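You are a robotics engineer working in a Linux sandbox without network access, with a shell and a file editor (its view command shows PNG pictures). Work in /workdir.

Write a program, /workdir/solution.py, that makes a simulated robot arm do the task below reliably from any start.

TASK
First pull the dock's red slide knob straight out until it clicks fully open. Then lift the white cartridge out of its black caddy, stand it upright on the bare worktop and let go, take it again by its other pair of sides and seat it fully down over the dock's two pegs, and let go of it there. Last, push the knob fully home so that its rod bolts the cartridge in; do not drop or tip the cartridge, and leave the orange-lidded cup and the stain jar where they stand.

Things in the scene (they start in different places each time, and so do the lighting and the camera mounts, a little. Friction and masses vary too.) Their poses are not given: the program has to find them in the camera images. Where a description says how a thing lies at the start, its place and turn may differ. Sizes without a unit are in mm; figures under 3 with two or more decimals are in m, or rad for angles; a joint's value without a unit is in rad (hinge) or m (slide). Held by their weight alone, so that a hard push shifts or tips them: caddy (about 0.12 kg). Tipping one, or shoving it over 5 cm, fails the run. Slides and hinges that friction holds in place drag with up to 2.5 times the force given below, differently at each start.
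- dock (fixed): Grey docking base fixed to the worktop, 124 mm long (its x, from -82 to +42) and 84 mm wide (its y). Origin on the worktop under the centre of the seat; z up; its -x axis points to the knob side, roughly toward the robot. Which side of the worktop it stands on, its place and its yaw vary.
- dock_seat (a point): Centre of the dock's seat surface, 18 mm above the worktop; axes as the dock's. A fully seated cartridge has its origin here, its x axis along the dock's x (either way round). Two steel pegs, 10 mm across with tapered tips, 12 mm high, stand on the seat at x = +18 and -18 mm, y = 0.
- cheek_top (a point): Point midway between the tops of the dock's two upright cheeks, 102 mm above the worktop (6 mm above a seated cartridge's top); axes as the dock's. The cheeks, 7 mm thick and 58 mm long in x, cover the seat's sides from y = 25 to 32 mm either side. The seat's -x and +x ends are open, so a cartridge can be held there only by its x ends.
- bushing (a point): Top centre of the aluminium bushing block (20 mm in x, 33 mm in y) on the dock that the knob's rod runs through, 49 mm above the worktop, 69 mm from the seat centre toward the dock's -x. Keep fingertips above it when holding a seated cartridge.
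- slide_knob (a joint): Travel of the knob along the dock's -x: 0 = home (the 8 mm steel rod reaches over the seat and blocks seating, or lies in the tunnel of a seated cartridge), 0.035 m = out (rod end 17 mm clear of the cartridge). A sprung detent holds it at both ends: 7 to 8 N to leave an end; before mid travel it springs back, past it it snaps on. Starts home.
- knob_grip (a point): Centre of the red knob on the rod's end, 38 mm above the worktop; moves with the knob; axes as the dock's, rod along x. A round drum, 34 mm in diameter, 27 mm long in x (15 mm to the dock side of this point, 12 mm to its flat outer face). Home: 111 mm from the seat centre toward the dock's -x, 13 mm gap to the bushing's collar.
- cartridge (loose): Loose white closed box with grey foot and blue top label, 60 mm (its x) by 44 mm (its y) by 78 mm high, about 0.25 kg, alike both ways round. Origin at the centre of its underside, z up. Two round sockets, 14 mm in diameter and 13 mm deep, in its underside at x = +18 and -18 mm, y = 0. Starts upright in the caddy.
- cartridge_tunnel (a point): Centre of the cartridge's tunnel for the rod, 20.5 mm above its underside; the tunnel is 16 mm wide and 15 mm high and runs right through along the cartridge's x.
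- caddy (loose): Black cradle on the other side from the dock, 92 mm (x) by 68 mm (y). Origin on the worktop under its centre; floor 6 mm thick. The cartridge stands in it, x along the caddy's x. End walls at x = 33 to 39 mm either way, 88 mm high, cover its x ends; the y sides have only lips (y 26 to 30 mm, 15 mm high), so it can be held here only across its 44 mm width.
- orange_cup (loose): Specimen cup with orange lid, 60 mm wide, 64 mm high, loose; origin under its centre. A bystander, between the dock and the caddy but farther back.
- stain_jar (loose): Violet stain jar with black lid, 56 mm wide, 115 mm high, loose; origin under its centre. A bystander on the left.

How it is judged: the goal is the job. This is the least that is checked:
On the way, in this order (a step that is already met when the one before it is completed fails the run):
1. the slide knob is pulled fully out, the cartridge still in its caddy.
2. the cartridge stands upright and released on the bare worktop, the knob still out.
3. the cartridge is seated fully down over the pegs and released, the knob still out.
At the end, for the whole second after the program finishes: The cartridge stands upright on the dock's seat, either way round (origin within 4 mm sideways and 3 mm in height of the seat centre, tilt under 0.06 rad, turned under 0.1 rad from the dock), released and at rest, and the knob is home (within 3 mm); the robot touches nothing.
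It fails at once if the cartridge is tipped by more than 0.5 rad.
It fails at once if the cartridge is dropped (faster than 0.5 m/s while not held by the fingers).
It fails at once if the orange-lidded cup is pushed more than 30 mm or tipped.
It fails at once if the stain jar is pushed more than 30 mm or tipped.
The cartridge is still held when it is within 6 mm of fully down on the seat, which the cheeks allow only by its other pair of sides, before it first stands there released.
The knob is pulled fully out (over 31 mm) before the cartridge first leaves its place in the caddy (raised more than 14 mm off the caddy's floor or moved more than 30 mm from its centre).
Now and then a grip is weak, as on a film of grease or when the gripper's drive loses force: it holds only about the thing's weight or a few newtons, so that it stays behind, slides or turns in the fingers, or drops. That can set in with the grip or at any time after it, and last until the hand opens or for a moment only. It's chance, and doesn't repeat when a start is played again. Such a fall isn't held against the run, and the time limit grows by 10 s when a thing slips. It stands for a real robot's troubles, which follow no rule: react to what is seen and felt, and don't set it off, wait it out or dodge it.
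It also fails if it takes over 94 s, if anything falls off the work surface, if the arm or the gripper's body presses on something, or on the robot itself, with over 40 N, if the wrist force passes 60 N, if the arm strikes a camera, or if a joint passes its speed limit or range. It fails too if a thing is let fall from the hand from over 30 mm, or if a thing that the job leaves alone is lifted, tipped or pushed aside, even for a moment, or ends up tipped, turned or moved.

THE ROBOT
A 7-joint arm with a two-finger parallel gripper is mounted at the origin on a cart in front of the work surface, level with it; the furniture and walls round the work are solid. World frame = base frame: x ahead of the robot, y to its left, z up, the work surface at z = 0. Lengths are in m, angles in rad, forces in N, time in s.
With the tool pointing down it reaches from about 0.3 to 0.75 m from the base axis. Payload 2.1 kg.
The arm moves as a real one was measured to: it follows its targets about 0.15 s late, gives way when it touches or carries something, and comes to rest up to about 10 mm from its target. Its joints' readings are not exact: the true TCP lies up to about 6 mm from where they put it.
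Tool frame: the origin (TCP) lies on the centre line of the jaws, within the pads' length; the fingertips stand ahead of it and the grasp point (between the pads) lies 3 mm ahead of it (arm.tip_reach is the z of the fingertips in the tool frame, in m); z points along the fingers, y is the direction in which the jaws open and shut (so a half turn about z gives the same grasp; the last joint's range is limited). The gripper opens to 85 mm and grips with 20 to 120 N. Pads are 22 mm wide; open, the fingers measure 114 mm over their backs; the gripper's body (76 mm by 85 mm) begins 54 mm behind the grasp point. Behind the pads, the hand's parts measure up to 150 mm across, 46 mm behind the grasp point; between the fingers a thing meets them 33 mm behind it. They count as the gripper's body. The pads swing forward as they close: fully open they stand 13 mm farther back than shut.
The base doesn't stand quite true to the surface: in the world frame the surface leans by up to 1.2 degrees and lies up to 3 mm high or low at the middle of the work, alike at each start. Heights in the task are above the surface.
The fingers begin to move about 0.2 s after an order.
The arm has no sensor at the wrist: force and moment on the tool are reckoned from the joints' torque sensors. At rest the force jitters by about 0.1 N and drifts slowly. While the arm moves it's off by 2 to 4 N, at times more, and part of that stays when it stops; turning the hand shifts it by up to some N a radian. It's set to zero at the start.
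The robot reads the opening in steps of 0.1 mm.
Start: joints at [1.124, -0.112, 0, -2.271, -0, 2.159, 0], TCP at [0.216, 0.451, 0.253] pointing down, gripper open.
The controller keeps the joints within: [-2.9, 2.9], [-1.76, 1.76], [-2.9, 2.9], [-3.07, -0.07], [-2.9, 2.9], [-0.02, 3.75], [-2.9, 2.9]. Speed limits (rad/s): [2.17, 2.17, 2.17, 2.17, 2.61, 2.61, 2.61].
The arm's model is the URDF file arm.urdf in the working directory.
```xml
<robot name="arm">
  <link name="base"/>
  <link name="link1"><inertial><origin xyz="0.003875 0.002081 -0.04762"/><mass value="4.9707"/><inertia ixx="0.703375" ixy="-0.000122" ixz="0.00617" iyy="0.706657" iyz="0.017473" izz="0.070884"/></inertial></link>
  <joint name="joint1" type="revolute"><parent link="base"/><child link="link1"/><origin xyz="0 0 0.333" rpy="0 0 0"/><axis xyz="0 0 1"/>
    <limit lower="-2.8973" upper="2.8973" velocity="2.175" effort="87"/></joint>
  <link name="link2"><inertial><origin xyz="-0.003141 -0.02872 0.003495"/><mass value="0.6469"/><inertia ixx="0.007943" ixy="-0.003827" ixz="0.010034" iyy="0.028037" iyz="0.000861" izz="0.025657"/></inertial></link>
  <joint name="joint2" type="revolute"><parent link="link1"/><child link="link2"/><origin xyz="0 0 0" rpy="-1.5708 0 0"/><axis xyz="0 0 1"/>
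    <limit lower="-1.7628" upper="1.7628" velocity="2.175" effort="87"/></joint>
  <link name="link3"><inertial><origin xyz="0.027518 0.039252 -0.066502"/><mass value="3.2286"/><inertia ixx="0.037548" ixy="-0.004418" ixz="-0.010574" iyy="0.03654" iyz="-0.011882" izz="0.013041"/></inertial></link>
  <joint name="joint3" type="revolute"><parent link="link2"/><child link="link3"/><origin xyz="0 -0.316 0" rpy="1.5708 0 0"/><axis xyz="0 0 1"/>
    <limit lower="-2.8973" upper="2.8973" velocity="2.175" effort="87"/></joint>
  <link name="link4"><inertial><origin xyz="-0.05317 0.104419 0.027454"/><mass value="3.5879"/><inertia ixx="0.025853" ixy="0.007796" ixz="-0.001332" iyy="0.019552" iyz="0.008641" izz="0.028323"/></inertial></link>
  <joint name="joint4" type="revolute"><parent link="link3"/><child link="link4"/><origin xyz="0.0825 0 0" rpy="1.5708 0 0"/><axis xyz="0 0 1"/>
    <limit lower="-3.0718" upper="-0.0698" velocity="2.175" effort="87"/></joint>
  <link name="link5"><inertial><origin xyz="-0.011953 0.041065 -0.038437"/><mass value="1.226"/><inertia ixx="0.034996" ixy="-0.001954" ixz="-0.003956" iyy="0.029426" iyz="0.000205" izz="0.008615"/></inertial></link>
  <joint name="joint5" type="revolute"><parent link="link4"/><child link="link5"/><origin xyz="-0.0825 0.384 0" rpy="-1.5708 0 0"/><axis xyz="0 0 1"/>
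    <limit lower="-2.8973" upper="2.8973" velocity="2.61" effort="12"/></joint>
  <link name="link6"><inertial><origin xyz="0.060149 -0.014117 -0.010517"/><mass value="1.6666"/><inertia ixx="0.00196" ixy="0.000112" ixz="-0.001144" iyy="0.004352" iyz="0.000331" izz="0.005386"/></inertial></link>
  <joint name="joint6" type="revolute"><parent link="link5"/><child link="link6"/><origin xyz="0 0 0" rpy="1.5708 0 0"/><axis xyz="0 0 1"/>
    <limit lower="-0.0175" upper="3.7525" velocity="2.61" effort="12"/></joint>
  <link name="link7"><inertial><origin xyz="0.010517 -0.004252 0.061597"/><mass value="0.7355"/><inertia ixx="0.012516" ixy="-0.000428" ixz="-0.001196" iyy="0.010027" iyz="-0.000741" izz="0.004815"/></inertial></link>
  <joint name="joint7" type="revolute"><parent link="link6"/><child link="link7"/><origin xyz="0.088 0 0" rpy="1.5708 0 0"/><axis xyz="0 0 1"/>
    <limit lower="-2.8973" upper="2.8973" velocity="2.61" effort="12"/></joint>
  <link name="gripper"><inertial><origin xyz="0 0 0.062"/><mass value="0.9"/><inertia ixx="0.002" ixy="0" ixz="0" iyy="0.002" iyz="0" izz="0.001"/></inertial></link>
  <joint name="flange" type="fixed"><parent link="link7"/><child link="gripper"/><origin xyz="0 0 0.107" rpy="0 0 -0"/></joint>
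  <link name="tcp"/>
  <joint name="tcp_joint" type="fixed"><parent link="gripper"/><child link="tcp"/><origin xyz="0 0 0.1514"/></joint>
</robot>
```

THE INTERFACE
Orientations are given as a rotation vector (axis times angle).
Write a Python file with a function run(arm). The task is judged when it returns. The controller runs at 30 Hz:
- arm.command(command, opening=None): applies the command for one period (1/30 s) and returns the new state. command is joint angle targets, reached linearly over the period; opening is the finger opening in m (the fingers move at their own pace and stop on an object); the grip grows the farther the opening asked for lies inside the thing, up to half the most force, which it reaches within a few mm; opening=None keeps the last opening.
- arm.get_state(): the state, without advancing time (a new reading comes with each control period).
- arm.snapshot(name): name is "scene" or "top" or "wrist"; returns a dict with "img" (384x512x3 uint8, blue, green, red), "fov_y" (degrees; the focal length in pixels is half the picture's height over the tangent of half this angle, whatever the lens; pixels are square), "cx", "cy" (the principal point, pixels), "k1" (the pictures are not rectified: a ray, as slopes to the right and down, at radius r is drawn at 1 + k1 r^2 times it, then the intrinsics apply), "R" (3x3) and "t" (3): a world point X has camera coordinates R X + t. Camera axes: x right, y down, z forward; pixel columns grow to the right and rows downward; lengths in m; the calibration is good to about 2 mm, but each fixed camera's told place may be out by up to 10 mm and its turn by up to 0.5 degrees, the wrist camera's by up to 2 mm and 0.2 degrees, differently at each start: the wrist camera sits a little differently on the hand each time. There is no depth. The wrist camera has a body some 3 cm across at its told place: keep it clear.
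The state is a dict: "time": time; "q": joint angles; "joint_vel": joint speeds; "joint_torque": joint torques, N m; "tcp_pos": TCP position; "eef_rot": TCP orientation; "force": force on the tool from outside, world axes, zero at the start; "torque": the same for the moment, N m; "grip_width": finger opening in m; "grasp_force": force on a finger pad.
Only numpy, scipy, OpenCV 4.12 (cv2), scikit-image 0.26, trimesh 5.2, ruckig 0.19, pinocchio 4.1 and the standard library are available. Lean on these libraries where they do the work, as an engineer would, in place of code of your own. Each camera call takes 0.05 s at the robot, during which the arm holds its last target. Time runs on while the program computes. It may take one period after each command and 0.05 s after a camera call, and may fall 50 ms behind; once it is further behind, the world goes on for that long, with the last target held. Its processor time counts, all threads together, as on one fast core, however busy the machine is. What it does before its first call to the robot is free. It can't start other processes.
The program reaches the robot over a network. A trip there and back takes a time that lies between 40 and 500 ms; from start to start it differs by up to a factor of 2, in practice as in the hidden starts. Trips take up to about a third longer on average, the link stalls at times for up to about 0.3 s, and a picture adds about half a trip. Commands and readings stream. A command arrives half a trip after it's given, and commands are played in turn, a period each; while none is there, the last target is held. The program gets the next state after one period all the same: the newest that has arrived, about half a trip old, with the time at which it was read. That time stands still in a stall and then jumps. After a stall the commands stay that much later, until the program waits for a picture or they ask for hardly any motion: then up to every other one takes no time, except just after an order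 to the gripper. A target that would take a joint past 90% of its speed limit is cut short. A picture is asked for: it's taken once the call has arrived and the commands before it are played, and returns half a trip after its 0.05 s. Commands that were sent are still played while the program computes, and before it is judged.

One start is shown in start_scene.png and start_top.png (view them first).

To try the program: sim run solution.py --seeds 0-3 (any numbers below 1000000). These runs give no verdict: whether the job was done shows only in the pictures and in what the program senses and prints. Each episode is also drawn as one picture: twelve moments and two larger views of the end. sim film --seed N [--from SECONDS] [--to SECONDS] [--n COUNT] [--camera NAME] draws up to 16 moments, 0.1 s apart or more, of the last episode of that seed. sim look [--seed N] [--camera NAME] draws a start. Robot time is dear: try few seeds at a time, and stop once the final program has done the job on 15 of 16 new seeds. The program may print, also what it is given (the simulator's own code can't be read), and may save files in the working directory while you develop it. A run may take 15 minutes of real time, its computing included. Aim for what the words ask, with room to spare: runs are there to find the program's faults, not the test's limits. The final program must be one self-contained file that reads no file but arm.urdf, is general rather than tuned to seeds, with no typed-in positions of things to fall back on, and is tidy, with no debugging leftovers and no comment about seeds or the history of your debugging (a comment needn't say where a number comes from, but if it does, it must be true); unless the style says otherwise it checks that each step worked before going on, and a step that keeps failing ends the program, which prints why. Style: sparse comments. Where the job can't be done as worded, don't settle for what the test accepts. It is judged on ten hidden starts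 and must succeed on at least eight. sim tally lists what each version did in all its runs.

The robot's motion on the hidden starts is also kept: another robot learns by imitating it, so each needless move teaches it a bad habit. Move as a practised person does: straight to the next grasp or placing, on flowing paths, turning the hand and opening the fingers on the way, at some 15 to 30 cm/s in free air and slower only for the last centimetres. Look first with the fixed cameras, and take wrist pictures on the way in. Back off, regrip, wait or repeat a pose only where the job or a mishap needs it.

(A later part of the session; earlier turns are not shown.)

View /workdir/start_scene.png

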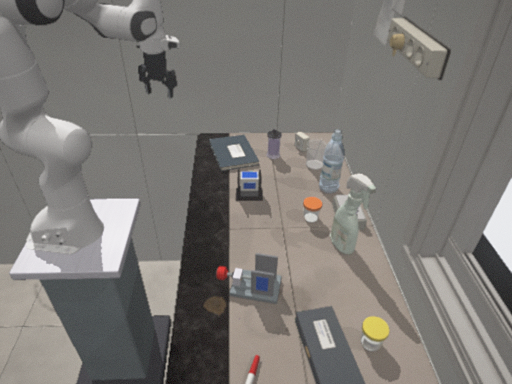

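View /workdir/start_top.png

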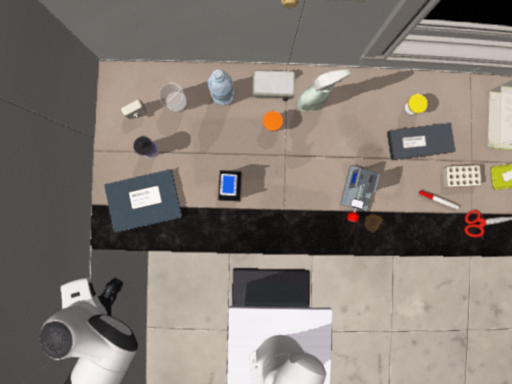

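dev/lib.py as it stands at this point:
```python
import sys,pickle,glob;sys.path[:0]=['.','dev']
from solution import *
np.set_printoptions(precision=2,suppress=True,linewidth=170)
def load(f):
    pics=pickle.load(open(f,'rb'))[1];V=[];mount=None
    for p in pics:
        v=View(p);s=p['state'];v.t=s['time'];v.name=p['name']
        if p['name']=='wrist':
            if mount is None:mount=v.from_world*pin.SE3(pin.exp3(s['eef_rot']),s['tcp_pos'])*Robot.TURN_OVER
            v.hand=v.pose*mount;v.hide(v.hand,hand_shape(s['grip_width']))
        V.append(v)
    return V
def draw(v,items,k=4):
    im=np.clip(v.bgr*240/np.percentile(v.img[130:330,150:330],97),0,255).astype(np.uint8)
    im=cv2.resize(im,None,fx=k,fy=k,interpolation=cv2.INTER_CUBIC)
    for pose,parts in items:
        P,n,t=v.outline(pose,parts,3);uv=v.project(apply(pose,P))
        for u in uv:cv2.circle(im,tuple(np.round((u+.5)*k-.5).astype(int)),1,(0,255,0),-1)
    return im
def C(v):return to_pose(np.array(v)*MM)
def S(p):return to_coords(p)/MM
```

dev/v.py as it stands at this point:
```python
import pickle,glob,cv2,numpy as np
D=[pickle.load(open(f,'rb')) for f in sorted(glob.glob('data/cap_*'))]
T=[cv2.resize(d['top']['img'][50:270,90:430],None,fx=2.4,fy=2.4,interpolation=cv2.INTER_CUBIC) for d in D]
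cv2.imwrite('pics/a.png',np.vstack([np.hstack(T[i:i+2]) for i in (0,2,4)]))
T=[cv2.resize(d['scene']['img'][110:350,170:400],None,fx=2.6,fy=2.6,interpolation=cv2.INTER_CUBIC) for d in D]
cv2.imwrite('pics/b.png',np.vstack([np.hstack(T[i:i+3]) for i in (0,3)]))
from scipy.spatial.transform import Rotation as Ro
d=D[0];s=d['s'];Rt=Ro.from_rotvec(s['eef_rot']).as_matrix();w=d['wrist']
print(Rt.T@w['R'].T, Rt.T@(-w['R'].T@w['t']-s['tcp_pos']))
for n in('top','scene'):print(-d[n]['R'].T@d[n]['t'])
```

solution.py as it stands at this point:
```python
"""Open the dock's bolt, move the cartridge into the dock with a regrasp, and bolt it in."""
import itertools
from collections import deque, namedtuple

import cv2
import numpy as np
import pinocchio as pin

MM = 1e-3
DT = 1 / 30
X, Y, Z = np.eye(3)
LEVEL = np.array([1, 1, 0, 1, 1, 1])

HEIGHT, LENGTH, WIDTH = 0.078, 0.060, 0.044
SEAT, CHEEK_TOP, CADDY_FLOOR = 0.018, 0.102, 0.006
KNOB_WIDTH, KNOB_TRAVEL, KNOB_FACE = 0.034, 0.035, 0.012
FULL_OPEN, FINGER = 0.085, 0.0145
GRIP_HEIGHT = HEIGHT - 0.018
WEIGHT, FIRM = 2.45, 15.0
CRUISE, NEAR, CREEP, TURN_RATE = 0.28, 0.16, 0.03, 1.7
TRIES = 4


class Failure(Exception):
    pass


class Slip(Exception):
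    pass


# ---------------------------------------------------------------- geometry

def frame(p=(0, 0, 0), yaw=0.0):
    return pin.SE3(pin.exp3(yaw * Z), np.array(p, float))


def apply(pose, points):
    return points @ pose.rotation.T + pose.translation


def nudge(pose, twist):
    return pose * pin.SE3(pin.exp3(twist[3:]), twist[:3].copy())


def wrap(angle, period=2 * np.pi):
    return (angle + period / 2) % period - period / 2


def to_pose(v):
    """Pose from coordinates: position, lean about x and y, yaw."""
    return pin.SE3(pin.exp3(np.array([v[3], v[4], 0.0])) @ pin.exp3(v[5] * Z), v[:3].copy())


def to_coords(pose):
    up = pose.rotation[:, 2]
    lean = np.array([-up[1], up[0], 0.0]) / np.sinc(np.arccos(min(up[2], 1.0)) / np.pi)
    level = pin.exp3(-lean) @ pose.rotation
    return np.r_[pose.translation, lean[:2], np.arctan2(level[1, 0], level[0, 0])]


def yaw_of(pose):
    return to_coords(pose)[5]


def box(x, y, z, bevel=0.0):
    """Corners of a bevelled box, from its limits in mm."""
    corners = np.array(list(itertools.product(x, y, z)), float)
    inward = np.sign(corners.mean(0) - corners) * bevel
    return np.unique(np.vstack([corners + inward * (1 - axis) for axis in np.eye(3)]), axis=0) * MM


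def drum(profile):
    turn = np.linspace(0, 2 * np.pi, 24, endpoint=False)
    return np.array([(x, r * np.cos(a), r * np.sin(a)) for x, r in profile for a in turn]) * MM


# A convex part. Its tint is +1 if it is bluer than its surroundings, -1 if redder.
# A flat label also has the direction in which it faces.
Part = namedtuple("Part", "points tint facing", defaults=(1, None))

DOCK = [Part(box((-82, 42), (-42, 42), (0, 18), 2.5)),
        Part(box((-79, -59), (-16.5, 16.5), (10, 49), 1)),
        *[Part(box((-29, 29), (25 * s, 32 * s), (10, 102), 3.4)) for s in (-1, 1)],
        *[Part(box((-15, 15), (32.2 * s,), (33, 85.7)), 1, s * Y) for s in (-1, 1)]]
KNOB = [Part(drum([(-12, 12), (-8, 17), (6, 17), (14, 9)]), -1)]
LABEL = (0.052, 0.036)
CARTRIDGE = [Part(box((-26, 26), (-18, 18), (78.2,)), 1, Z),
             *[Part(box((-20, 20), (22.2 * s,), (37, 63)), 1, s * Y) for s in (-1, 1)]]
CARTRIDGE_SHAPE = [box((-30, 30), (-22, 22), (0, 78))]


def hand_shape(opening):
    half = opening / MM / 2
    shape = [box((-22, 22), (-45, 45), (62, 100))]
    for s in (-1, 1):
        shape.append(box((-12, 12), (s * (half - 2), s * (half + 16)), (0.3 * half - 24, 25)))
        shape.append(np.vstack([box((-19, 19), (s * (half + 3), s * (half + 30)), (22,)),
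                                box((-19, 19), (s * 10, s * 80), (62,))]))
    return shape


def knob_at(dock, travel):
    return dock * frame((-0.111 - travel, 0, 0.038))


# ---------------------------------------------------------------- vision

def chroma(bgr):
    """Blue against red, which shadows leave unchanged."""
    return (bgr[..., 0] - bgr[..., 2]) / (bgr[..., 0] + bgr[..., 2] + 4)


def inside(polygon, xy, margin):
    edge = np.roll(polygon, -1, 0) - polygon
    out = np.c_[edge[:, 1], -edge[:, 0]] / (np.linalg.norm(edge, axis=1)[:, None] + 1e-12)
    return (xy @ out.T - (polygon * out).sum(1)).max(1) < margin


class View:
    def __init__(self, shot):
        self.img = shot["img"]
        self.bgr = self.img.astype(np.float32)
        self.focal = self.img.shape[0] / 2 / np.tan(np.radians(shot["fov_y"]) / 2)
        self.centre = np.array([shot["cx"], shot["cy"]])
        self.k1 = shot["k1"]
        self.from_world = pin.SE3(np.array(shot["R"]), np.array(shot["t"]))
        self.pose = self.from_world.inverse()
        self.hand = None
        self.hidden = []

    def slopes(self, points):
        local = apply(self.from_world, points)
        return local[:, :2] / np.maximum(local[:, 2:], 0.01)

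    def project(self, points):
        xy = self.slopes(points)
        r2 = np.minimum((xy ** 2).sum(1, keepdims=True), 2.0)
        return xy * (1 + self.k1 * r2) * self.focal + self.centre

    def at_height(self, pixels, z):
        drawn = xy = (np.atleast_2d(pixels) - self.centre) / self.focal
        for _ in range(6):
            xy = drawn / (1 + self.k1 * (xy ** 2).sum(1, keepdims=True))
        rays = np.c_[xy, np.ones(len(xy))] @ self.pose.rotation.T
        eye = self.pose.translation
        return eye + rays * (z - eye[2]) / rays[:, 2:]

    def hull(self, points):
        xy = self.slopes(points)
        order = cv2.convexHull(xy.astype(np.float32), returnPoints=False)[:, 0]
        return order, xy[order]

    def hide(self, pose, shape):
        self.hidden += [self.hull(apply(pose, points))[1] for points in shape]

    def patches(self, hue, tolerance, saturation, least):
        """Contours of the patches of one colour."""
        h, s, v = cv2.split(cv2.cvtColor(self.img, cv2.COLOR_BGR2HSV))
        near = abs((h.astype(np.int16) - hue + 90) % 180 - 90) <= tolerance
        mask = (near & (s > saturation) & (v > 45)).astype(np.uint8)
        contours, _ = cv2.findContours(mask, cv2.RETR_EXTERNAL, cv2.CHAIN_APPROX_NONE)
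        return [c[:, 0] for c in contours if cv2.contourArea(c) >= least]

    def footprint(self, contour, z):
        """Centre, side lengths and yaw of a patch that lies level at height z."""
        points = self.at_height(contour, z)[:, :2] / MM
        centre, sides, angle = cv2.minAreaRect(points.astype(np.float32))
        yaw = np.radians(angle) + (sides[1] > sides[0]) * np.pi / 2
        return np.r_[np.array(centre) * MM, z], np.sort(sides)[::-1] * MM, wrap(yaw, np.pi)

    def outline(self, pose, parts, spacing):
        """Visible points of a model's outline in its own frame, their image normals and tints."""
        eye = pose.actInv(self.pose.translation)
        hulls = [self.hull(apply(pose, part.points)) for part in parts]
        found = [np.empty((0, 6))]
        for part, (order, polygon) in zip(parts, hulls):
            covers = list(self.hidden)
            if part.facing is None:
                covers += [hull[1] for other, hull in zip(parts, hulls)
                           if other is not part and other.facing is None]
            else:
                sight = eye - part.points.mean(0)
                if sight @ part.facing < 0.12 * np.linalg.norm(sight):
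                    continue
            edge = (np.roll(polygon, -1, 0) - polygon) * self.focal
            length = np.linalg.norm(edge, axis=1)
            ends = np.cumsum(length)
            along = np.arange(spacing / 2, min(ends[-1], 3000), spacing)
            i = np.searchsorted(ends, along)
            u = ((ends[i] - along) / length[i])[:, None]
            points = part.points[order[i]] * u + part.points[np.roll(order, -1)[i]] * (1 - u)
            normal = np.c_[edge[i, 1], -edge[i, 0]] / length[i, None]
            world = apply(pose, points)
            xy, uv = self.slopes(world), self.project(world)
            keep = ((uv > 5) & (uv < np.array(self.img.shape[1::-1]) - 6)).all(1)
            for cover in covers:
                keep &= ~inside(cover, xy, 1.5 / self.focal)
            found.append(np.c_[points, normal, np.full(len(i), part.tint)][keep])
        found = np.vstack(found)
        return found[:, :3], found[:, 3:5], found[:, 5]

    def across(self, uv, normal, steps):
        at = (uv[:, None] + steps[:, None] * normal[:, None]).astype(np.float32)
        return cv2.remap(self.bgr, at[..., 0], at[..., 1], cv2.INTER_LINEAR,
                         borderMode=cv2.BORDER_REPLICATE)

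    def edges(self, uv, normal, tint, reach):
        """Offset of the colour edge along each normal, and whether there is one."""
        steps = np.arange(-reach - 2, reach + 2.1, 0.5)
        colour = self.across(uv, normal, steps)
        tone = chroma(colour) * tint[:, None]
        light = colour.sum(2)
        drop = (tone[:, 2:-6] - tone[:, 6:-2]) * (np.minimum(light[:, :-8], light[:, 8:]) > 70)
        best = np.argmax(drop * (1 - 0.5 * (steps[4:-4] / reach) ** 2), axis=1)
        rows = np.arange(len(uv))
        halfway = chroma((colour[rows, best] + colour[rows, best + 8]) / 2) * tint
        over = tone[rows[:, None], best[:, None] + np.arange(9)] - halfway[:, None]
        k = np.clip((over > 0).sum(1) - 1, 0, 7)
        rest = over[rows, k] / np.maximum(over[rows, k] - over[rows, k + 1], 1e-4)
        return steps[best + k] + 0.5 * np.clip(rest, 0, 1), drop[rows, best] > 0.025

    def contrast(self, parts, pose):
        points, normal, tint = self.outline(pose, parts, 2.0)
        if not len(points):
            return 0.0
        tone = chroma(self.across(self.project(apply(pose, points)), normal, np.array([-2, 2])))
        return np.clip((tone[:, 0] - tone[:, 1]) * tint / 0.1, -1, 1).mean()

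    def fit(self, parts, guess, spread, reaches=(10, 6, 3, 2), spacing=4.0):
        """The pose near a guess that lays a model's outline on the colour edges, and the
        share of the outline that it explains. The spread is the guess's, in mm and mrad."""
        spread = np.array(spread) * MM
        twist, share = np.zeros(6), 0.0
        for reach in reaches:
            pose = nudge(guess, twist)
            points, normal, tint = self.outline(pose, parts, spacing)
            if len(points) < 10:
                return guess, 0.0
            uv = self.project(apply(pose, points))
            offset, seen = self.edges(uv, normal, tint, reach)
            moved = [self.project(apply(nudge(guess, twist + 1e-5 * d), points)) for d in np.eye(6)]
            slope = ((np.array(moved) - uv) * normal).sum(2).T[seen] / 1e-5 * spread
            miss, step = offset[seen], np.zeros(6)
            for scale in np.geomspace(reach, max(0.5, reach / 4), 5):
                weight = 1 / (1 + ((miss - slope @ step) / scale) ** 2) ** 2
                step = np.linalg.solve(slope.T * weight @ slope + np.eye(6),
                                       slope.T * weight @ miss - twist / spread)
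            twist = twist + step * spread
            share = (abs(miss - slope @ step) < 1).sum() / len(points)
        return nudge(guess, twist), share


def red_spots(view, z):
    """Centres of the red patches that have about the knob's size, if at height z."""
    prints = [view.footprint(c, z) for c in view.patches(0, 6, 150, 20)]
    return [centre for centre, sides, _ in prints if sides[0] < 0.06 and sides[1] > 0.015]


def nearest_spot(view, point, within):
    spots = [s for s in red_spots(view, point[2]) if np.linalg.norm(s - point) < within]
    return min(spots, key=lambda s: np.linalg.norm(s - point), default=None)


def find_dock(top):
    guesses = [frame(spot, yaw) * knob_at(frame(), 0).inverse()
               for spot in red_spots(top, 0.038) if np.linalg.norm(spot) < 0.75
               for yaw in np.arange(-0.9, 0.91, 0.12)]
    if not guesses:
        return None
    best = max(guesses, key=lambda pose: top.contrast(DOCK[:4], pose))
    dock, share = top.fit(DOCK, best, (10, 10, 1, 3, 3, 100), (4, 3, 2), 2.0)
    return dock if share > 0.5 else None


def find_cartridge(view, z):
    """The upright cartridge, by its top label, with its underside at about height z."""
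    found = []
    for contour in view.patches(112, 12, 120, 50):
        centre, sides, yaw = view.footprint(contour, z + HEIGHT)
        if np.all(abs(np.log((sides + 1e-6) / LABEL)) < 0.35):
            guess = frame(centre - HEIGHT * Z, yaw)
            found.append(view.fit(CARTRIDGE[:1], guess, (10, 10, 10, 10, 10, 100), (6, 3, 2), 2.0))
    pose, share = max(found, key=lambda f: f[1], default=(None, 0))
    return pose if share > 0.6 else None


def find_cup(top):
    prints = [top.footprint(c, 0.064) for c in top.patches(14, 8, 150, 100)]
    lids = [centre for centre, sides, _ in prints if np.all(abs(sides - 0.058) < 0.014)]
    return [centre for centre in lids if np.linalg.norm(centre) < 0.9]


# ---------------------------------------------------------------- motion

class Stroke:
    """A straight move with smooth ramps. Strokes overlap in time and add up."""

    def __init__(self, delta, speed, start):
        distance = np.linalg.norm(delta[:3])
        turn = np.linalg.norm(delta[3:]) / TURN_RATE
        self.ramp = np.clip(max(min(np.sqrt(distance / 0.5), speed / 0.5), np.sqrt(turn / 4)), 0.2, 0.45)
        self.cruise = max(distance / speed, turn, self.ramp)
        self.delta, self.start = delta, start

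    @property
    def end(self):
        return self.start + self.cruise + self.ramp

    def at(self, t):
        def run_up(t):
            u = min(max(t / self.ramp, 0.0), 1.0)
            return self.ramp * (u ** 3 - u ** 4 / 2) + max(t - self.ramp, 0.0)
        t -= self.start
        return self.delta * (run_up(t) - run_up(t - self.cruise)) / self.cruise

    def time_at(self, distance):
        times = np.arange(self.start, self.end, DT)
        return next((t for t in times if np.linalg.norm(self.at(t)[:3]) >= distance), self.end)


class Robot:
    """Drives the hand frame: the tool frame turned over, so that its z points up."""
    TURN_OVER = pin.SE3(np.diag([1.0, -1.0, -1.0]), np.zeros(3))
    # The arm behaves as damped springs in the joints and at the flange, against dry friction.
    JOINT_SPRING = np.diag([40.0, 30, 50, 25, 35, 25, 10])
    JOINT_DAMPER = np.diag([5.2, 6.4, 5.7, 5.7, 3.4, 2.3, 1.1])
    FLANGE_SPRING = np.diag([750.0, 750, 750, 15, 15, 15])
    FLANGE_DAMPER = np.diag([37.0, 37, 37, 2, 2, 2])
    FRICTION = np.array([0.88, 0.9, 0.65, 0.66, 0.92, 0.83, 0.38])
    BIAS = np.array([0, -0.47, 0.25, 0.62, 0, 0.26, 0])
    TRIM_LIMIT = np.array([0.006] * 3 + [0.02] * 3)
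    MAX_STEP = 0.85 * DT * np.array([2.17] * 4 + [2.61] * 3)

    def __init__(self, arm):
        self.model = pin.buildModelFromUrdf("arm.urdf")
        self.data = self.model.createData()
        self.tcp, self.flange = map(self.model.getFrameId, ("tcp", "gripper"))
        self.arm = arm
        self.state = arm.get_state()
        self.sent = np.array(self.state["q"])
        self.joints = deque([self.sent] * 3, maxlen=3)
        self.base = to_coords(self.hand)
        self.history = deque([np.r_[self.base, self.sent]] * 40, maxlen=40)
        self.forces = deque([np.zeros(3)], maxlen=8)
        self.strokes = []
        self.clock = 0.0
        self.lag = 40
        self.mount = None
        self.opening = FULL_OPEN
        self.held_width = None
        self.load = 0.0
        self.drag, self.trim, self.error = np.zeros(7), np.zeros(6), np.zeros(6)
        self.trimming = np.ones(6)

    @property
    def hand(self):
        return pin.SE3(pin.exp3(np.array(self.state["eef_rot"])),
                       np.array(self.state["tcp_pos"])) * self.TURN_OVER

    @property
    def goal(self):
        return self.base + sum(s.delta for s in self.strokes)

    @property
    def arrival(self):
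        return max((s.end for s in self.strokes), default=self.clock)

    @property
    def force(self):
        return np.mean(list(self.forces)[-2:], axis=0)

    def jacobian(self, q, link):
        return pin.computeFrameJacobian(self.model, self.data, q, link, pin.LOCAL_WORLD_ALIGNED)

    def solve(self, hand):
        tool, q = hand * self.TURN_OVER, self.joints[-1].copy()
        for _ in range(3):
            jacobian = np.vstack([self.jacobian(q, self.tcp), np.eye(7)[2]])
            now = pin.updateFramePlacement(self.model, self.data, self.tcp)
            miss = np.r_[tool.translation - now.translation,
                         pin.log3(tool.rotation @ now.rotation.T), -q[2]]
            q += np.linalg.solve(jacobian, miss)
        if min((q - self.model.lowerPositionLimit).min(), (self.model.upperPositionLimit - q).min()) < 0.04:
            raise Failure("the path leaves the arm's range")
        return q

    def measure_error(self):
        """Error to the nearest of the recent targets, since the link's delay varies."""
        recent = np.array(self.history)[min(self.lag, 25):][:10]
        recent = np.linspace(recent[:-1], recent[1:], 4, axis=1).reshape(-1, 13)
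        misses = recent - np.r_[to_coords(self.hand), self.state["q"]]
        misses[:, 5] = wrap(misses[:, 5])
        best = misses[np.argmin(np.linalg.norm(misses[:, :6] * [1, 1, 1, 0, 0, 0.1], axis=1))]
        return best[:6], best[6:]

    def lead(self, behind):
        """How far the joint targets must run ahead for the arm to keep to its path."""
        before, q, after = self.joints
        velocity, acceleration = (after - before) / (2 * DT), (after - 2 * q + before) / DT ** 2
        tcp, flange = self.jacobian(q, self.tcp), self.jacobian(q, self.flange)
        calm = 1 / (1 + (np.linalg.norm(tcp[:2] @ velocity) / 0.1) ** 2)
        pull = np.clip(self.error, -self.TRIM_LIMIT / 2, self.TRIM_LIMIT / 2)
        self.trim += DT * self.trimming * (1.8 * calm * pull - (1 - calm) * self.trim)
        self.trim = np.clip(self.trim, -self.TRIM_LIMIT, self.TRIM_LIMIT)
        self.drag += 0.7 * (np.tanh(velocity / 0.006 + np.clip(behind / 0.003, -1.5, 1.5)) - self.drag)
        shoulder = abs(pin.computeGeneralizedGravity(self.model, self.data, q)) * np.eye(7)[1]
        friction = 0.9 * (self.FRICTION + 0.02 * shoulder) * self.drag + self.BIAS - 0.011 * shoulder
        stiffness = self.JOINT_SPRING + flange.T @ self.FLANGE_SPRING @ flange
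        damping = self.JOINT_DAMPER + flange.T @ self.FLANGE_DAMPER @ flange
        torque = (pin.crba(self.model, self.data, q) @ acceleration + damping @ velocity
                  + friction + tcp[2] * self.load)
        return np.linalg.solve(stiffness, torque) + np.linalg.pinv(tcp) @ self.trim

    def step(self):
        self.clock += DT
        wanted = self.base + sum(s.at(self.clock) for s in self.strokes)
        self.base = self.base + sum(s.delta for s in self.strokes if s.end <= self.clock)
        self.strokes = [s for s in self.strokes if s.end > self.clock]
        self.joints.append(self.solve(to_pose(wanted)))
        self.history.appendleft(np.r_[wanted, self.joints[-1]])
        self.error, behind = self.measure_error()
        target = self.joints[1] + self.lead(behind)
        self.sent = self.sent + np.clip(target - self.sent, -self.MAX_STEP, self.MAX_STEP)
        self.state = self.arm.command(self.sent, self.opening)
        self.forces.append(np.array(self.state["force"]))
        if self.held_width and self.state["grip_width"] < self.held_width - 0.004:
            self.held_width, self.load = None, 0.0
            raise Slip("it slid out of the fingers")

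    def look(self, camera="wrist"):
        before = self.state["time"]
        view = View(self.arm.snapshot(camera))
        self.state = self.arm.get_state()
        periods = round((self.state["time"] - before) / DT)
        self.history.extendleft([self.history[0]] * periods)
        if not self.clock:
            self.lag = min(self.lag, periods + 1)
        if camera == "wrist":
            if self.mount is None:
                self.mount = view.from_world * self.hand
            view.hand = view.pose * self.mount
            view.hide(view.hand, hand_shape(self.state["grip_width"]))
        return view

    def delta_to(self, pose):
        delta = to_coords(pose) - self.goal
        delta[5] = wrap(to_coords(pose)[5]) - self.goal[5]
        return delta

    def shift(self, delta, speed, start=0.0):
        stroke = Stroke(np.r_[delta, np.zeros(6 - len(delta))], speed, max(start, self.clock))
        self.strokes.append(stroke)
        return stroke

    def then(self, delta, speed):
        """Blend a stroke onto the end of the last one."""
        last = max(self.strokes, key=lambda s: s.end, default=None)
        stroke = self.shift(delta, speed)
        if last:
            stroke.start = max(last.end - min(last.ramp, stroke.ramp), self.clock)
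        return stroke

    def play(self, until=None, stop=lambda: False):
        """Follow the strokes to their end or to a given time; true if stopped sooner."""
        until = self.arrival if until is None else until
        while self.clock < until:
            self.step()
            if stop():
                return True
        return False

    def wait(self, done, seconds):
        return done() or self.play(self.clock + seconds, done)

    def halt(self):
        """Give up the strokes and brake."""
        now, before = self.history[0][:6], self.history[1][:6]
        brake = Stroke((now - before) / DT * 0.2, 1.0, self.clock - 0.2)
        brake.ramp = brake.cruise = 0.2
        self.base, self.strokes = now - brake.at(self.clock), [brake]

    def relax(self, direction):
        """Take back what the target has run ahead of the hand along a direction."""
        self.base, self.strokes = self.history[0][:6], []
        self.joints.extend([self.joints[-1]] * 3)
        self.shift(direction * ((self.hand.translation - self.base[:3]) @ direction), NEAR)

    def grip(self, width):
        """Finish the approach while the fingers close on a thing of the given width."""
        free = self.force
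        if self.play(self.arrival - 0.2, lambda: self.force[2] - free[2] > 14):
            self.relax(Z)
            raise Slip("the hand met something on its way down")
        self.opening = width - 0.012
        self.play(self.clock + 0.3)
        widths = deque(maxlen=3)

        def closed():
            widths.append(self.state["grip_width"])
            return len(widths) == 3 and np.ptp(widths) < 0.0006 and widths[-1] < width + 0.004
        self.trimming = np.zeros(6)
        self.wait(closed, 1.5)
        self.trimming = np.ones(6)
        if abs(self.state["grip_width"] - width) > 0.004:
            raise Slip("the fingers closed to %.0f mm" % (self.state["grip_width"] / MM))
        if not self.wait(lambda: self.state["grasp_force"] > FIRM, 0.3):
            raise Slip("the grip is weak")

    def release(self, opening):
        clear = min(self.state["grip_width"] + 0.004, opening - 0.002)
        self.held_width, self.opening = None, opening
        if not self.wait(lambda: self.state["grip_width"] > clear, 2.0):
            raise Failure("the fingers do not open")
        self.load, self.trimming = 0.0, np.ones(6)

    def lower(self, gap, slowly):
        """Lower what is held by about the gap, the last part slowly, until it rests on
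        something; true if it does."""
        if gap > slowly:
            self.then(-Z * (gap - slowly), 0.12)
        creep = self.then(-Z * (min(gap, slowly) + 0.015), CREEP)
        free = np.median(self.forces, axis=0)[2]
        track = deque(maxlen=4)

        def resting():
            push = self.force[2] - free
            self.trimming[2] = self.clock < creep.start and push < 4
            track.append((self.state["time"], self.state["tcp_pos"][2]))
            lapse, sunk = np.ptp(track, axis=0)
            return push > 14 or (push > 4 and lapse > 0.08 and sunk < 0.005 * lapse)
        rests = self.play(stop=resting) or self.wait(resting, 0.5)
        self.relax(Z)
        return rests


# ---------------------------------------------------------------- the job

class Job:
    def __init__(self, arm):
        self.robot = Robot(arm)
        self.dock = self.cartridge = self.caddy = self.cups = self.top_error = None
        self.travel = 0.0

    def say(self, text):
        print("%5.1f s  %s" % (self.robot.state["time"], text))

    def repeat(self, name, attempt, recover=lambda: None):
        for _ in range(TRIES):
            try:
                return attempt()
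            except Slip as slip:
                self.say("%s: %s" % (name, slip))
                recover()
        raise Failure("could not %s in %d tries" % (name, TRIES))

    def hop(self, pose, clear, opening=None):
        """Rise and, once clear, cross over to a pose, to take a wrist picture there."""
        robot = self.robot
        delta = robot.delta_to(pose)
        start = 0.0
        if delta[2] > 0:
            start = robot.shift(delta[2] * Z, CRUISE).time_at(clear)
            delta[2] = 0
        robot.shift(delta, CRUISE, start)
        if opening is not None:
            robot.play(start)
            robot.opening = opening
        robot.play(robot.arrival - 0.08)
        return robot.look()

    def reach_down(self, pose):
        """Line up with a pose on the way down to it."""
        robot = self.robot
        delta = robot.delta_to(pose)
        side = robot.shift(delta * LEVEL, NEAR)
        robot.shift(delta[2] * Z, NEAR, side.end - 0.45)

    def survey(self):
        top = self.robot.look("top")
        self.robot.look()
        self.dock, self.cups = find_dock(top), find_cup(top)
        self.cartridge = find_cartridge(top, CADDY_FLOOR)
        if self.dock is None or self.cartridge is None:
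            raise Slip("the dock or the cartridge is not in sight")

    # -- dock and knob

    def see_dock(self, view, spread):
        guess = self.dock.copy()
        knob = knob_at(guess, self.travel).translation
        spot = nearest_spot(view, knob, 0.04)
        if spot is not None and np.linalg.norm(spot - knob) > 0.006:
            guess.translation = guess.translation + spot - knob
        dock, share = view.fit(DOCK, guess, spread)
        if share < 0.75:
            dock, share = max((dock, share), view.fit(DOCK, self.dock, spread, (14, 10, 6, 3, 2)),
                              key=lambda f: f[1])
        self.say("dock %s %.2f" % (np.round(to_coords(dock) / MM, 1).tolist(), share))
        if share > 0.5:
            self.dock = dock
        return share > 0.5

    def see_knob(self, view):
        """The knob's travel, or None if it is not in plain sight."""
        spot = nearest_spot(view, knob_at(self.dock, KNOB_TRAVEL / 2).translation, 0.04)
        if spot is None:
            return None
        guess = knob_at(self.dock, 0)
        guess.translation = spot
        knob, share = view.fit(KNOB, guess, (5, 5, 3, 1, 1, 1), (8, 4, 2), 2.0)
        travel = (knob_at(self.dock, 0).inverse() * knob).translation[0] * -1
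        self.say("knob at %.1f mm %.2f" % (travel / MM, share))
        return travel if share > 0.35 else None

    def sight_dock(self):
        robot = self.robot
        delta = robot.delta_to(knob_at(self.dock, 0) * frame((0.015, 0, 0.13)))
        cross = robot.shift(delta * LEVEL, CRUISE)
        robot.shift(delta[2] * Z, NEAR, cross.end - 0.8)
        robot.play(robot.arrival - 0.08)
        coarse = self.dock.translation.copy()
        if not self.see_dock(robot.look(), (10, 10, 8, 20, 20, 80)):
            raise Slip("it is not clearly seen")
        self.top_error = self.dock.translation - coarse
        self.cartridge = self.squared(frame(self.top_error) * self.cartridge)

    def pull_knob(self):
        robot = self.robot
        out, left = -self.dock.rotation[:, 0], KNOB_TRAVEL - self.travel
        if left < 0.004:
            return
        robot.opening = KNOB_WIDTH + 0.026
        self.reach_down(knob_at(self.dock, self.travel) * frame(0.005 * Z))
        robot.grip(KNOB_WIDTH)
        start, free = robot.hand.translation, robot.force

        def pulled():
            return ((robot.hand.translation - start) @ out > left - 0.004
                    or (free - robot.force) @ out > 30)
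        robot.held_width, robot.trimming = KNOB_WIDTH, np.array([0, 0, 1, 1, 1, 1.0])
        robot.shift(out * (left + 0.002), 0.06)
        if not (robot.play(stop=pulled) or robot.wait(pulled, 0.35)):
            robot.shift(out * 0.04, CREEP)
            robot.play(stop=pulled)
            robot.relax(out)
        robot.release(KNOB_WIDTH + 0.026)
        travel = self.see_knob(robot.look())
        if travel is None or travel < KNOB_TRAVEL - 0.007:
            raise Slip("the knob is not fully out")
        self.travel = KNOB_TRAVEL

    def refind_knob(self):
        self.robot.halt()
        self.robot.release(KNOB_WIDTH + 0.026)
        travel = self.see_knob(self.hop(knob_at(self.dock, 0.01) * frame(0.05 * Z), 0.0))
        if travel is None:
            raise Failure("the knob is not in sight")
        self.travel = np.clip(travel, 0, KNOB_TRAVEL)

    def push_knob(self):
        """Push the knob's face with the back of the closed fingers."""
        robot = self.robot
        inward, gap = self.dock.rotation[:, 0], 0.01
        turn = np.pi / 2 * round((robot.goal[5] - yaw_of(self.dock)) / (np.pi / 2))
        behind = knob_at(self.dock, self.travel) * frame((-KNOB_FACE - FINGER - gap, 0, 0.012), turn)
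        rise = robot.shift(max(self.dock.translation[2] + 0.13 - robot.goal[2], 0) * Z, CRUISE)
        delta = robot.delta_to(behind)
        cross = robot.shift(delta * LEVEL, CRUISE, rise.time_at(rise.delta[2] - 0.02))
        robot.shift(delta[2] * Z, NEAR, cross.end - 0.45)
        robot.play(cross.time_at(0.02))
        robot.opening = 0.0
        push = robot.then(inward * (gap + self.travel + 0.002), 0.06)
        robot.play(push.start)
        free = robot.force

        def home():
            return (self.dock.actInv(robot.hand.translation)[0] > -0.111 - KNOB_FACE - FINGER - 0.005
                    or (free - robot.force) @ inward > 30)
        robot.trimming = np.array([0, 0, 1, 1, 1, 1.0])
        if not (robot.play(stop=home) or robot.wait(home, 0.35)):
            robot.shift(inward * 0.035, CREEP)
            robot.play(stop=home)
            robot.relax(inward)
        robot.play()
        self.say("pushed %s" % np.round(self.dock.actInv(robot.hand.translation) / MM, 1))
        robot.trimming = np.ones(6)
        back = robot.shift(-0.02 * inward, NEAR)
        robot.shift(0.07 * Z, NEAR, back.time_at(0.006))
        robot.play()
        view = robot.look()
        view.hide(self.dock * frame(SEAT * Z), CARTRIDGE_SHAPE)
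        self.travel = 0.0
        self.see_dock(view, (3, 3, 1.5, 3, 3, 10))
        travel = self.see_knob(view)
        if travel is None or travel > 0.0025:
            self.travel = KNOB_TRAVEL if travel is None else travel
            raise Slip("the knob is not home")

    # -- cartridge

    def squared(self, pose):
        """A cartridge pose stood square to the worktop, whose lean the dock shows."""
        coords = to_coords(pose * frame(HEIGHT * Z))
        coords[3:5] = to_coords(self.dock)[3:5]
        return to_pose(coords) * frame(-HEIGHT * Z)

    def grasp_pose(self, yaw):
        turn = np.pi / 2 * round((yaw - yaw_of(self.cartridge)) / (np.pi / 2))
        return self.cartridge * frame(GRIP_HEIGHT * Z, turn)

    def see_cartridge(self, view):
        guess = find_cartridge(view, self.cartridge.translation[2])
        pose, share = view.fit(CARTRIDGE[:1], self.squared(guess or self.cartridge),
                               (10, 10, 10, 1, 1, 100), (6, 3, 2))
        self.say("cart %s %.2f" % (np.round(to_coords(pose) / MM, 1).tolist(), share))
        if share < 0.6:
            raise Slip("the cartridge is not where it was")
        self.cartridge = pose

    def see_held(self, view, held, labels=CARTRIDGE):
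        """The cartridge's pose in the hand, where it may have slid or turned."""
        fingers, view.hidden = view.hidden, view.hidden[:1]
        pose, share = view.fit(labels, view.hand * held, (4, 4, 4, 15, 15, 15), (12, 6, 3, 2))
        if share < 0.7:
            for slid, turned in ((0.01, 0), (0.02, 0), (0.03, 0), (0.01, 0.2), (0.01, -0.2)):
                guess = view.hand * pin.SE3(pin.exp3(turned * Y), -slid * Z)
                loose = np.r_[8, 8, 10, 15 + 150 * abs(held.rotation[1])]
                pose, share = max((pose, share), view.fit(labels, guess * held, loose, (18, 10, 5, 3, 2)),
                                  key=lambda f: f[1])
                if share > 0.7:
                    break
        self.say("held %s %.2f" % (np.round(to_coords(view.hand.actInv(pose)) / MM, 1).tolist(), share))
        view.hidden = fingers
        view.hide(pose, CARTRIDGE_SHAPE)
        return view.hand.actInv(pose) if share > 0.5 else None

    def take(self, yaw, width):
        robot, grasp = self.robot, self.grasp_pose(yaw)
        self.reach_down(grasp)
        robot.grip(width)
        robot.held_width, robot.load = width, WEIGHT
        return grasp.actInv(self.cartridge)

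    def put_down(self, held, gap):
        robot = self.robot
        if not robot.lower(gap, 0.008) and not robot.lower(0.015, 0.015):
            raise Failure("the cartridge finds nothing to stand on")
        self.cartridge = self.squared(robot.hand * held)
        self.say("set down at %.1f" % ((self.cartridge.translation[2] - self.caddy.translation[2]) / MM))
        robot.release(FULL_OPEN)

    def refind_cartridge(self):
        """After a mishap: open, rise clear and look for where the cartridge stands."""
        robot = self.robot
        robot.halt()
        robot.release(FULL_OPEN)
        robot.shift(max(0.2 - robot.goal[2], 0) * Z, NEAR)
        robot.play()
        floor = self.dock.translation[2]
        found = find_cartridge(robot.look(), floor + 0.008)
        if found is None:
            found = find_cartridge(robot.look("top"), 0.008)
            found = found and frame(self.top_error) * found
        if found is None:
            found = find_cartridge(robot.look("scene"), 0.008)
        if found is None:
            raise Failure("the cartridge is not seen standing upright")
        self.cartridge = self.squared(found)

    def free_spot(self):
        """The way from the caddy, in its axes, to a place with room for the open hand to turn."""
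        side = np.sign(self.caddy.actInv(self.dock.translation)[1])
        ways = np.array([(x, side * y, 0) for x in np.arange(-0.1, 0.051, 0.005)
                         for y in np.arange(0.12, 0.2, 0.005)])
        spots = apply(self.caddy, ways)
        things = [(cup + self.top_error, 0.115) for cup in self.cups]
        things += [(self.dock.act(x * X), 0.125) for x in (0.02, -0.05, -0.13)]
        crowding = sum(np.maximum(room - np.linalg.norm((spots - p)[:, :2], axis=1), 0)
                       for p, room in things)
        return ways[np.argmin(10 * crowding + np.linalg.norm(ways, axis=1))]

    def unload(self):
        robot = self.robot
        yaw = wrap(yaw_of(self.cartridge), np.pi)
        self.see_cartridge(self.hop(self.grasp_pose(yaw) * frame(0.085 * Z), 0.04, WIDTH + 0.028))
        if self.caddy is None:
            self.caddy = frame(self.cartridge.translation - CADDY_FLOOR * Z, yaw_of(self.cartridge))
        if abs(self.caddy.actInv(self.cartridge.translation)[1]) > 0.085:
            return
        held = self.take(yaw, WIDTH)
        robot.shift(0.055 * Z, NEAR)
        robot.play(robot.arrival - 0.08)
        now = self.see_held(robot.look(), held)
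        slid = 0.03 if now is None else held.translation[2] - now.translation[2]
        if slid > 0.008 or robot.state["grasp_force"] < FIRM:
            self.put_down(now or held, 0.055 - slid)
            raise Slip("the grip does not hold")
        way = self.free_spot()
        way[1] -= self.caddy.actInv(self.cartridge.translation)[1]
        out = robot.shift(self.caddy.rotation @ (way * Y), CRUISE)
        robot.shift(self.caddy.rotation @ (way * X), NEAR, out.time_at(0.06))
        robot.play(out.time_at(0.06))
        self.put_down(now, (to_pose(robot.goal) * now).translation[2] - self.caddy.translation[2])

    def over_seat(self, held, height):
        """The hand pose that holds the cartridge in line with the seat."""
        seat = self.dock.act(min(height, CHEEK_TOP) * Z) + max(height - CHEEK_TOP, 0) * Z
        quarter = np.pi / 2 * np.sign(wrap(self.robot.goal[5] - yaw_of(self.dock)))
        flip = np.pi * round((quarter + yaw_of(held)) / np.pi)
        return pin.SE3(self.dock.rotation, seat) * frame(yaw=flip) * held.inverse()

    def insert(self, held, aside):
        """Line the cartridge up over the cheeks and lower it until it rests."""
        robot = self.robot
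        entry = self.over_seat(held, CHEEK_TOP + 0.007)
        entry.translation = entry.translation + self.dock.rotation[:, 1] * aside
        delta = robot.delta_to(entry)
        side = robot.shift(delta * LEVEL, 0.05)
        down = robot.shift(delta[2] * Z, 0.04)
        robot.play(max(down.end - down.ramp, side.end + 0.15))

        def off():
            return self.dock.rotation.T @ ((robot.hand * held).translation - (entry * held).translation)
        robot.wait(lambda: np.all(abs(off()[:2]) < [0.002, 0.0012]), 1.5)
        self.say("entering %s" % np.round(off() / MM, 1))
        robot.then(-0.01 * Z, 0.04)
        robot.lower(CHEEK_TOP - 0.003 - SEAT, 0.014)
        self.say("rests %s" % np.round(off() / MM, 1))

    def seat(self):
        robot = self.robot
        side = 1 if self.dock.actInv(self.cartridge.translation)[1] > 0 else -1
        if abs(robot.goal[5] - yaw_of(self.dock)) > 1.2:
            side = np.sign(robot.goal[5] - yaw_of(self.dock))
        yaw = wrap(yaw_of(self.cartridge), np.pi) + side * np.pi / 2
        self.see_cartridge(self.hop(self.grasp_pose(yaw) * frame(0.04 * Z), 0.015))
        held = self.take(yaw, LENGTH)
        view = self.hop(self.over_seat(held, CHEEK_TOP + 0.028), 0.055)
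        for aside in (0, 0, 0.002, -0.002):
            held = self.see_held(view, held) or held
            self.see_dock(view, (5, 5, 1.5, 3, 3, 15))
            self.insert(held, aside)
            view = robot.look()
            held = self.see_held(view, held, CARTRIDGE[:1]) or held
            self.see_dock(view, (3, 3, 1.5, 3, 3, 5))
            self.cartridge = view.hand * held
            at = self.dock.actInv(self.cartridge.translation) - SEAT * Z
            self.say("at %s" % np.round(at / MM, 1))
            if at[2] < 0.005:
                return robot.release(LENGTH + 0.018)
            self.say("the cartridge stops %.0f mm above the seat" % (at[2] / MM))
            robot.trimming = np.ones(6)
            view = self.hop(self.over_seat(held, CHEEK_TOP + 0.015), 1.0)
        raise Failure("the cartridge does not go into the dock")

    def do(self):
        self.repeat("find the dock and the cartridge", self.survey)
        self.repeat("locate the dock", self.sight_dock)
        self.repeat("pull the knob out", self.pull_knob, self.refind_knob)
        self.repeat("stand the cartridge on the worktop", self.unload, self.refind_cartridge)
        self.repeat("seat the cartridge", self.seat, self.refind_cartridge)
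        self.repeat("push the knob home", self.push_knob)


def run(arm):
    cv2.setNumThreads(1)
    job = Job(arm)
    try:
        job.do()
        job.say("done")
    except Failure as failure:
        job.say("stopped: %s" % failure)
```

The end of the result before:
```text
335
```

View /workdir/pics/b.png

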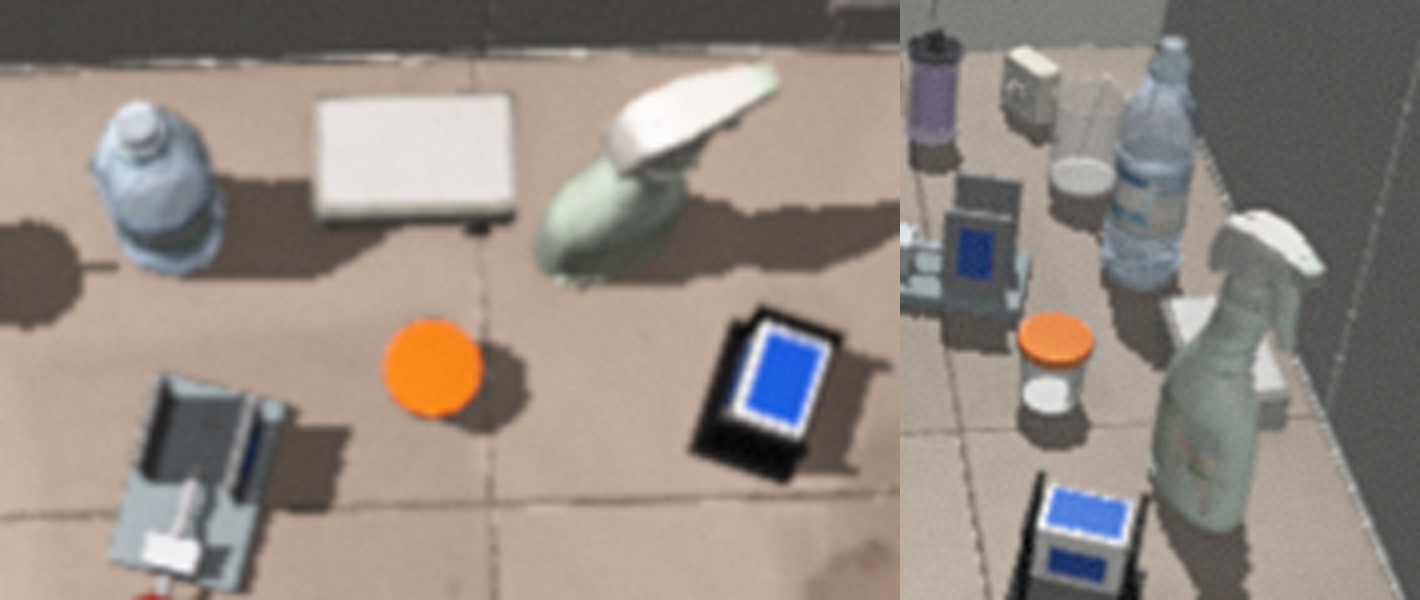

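```bash
cd /workdir; python - <<'E'
s=open('solution.py').read()
def rep(a,b,n=1):
    global s
    assert s.count(a)==n,(s.count(a),a);s=s.replace(a,b)
def between(a,b,new):
    global s
    i=s.index(a);j=s.index(b,i);s=s[:i]+new+s[j:]
rep("SEAT, CHEEK_TOP, CADDY_FLOOR = 0.018, 0.102, 0.006","SEAT, CHEEK_TOP, CADDY_FLOOR, CADDY_TOP = 0.018, 0.102, 0.006, 0.088")
rep("KNOB_WIDTH + 0.026","KNOB_OPEN",3)
rep("FULL_OPEN, FINGER = 0.085, 0.0145","FULL_OPEN, KNOB_OPEN, FINGER = 0.085, 0.058, 0.0145")
rep("frame(0.005 * Z))","frame(0.009 * Z))")
between("    def hop(","    def reach_down",'''    def hop(self, pose, clear=0.0, opening=None):
        """Arch over to a pose, first rising by the clearance, and take a wrist picture there."""
        robot = self.robot
        delta = robot.delta_to(pose)
        if delta[2] > 0:
            cross = robot.shift(delta * LEVEL, CRUISE, robot.shift(delta[2] * Z, CRUISE).time_at(clear))
        else:
            cross = robot.shift(delta * LEVEL, CRUISE)
            robot.shift(delta[2] * Z, NEAR, cross.end - 0.75)
        if opening is not None:
            robot.play(cross.start)
            robot.opening = opening
        robot.play(robot.arrival - 0.08)
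        return robot.look()

''')
between("    def sight_dock","            raise Slip(\"it is not clearly",'''    def sight_dock(self):
        coarse = self.dock.translation.copy()
        view = self.hop(knob_at(self.dock, 0) * frame((0.015, 0, 0.13)))
        if not self.see_dock(view, (10, 10, 8, 20, 20, 80)):
''')
rep("frame(0.05 * Z), 0.0))","frame(0.05 * Z)))")
between("        if gap > slowly:","        free = np.median",'''        begun = self.then(-Z * (gap - slowly), 0.12).start if gap > slowly else self.clock
        creep = self.then(-Z * (min(gap, slowly) + 0.015), CREEP)
        self.play(begun)
''')
rep("return push > 14 or (push > 4 and lapse > 0.08 and sunk < 0.005 * lapse)","stalled = self.clock > begun + 0.5 and lapse > 0.08 and sunk < 0.005 * lapse\n            return push > 14 or (push > 4 and stalled)")
between("    def put_down(","    def refind_cartridge",'''    def put_down(self, held, floor):
        """Lower the cartridge and let go only once it rests at about the floor's height."""
        robot = self.robot
        for _ in range(TRIES):
            rests = robot.lower(max((to_pose(robot.goal) * held).translation[2] - floor, 0), 0.008)
            if (robot.hand * held).translation[2] > floor + 0.007:
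                held = self.see_held(robot.look(), held) or held
            self.cartridge = self.squared(robot.hand * held)
            self.say("set down %s at %.1f" % (rests, (self.cartridge.translation[2] - floor) / MM))
            if rests and self.cartridge.translation[2] < floor + 0.01:
                return robot.release(FULL_OPEN)
        raise Failure("the cartridge cannot be set down")

''')
between("    def free_spot(","    def over_seat",'''    def free_spot(self):
        """A place between caddy and dock, within easy reach, with room for the hand to turn."""
        caddy, dock = self.caddy.translation, self.dock.translation
        side = np.sign(dock[1] - caddy[1])
        spots = caddy + [(x, side * y, 0) for x in np.arange(-0.2, 0.05, 0.005)
                         for y in np.arange(0.05, 0.2, 0.005)]

        def distance(point):
            return np.linalg.norm((spots - point)[:, :2], axis=1)
        things = [(caddy, 0.13), *[(cup + self.top_error, 0.125) for cup in self.cups],
                  *[(self.dock.act(x * X), 0.125) for x in (0.02, -0.05, -0.13)]]
        crowding = sum(np.maximum(room - distance(point), 0) for point, room in things)
        crowding += np.maximum(abs(distance(0) - 0.54) - 0.07, 0)
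        return spots[np.argmin(10 * crowding + distance(caddy) + 0.5 * distance(dock))]

    def unload(self):
        robot = self.robot
        yaw = wrap(yaw_of(self.cartridge), np.pi)
        self.see_cartridge(self.hop(self.grasp_pose(yaw) * frame(0.085 * Z), 0.04, WIDTH + 0.028))
        self.caddy = self.caddy or self.cartridge * frame(-CADDY_FLOOR * Z)
        start = self.cartridge.translation.copy()
        if np.linalg.norm(start - self.caddy.translation) > 0.1:
            return
        held = self.take(yaw, WIDTH)
        robot.shift((CADDY_TOP + 0.014 - CADDY_FLOOR) * Z, 0.2)
        robot.play(robot.arrival - 0.08)
        now = self.see_held(robot.look(), held)
        if now is None or now.translation[2] < held.translation[2] - 0.007 or not robot.firm:
            self.put_down(now or frame(-0.03 * Z) * held, start[2])
            raise Slip("the grip does not hold")
        out = robot.shift((self.free_spot() - start) * [1, 1, 0], CRUISE)
        robot.play(out.time_at(0.05))
        self.put_down(now, self.caddy.translation[2])

''')
between("        side = 1 if self.dock","        self.see_cartridge(self.hop(self.grasp_pose(yaw) * frame(0.04",'''        # Turning this way swings the bulge on the wrist away from the back of the worktop.
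        yaw = wrap(yaw_of(self.cartridge), np.pi) - np.pi / 2
''')
between("        quarter = np.pi / 2","        return pin.SE3(self.dock.rotation, seat)",'''        flip = np.pi * round((yaw_of(held) - np.pi / 2) / np.pi)
''')
rep('''    def jacobian(self''','''    @property
    def firm(self):
        return self.state["grasp_force"] > 15

    def jacobian(self''')
rep('lambda: self.state["grasp_force"] > FIRM','lambda: self.firm')
rep("WEIGHT, FIRM = 2.45, 15.0","WEIGHT = 2.45")
open('solution.py','w').write(s)
E
cat > dev/t6.py <<'E'
from lib import *
D=[pickle.load(open(f,'rb')) for f in sorted(glob.glob('data/cap_*'))]
t,sc=View(D[1]['top']),View(D[1]['scene'])
def tri(a,b):
    a=np.array(a)/5+[190,55];b=(np.array(b)-[900,0])/4+[270,115]
    z=min(np.arange(0,.4,.002),key=lambda z:np.linalg.norm(t.at_height(a,z)-sc.at_height(b,z)));return t.at_height(a,z)[0]
P=dict(head_rear=tri((622,145),(1228,225)),nozzle=tri((770,78),(1322,266)),cap=tri((143,122),(1174,45)))
print({k:(v/MM).round() for k,v in P.items()},'spray foot',t.at_height(np.array((565,278))/5+[190,55],0)/MM,'bottle foot',t.at_height(np.array((175,272))/5+[190,55],0)/MM)
head=np.linspace(P['head_rear'],P['nozzle'],20)[:,:2]
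L=[d['top'] for d in D]+[dict(D[1]['top'],img=cv2.imread(f)) for f in sorted(glob.glob('looks/*'))]
R=[]
for d in L:
    v=View(d);j=Job.__new__(Job);j.dock,j.caddy,j.cups,j.top_error=find_dock(v),find_cartridge(v,.006),find_cup(v),np.zeros(3)
    p=j.free_spot();n=lambda a:np.linalg.norm((p-a)[:2])
    def bump(c,y):
        b=c[:2]+np.outer(np.linspace(0,.075,6),[np.cos(y-np.pi/4),np.sin(y-np.pi/4)]);r=np.linspace(.05,.03,6)
        return min((np.linalg.norm(b[:,None]-head,axis=2).min(1)-r-.015).min(),(np.linalg.norm(b-P['cap'][:2],axis=1)-r-.035).min())
    y=yaw_of(j.caddy)
    R.append([p[0],p[1],n(j.caddy.translation),n(j.cups[0]),n(j.dock.translation),bump(j.caddy.translation,y),bump(p,y),bump(j.dock.translation,yaw_of(j.dock)-1.57)])
R=np.array(R)/MM;print('spot x,y | to caddy,cup,dock | wrist clearance at caddy,spot,dock');print(R.min(0),R.max(0),np.sort(R[:,5])[:6],sep='\n')
E
python dev/t6.py; python dev/id4.py $(ls -t data/r_* | head -7) | grep -A5 -E '^750|LOAD' | cut -c1-150
```

```text
{'head_rear': array([789., -62., 248.]), 'nozzle': array([ 817., -139.,  272.]), 'cap': array([812., 194., 238.])} spray foot [[772.91 -54.37   0.  ]] bottle foot [[783.97 195.54   0.  ]]
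spot x,y | to caddy,cup,dock | wrist clearance at caddy,spot,dock
[ 474.14 -186.1   130.    125.22  195.03    4.84   73.5    60.47]
[606.15 168.43 135.09 328.34 346.76 305.1  234.44 332.2 ]
[ 4.84 43.92 65.34 71.21 78.1  87.53]
750
[[ 1.04  1.61  0.56  0.62  0.92  0.88  0.36]
 [ 0.03 -0.76  0.09  0.57 -0.02  0.25 -0.  ]
 [ 0.36 -0.08 -3.89  0.56  0.06  0.18  0.24]
 [ 0.03  0.17  0.92  0.07  0.07  0.04  0.05]]
[0.14 0.16 0.18 0.09 0.04 0.05 0.02]
--
LOAD 0 [ 1.05  0.07  0.26  0.03 -0.17  0.65] 0.1317641075365672 8.0043324504764 49.76685260325329
LOAD 1 [ 1.6  -0.78  0.21  0.17  1.58 -0.55] 0.1130484837002454 8.0043324504764 49.76685260325329
LOAD 3 [ 0.62  0.57  0.56  0.07  0.04 -0.01] 0.08569222406591614 8.0043324504764 49.76685260325329
850
[[ 1.05  1.64  0.61  0.71  0.92  0.86  0.4 ]
 [-0.   -0.84 -0.04  0.63 -0.02  0.27 -0.01]
 [ 0.82  0.48  5.22  0.75 -0.16 -0.02 -0.03]
 [ 0.08  0.23  1.31  0.05  0.05  0.01  0.01]]
```

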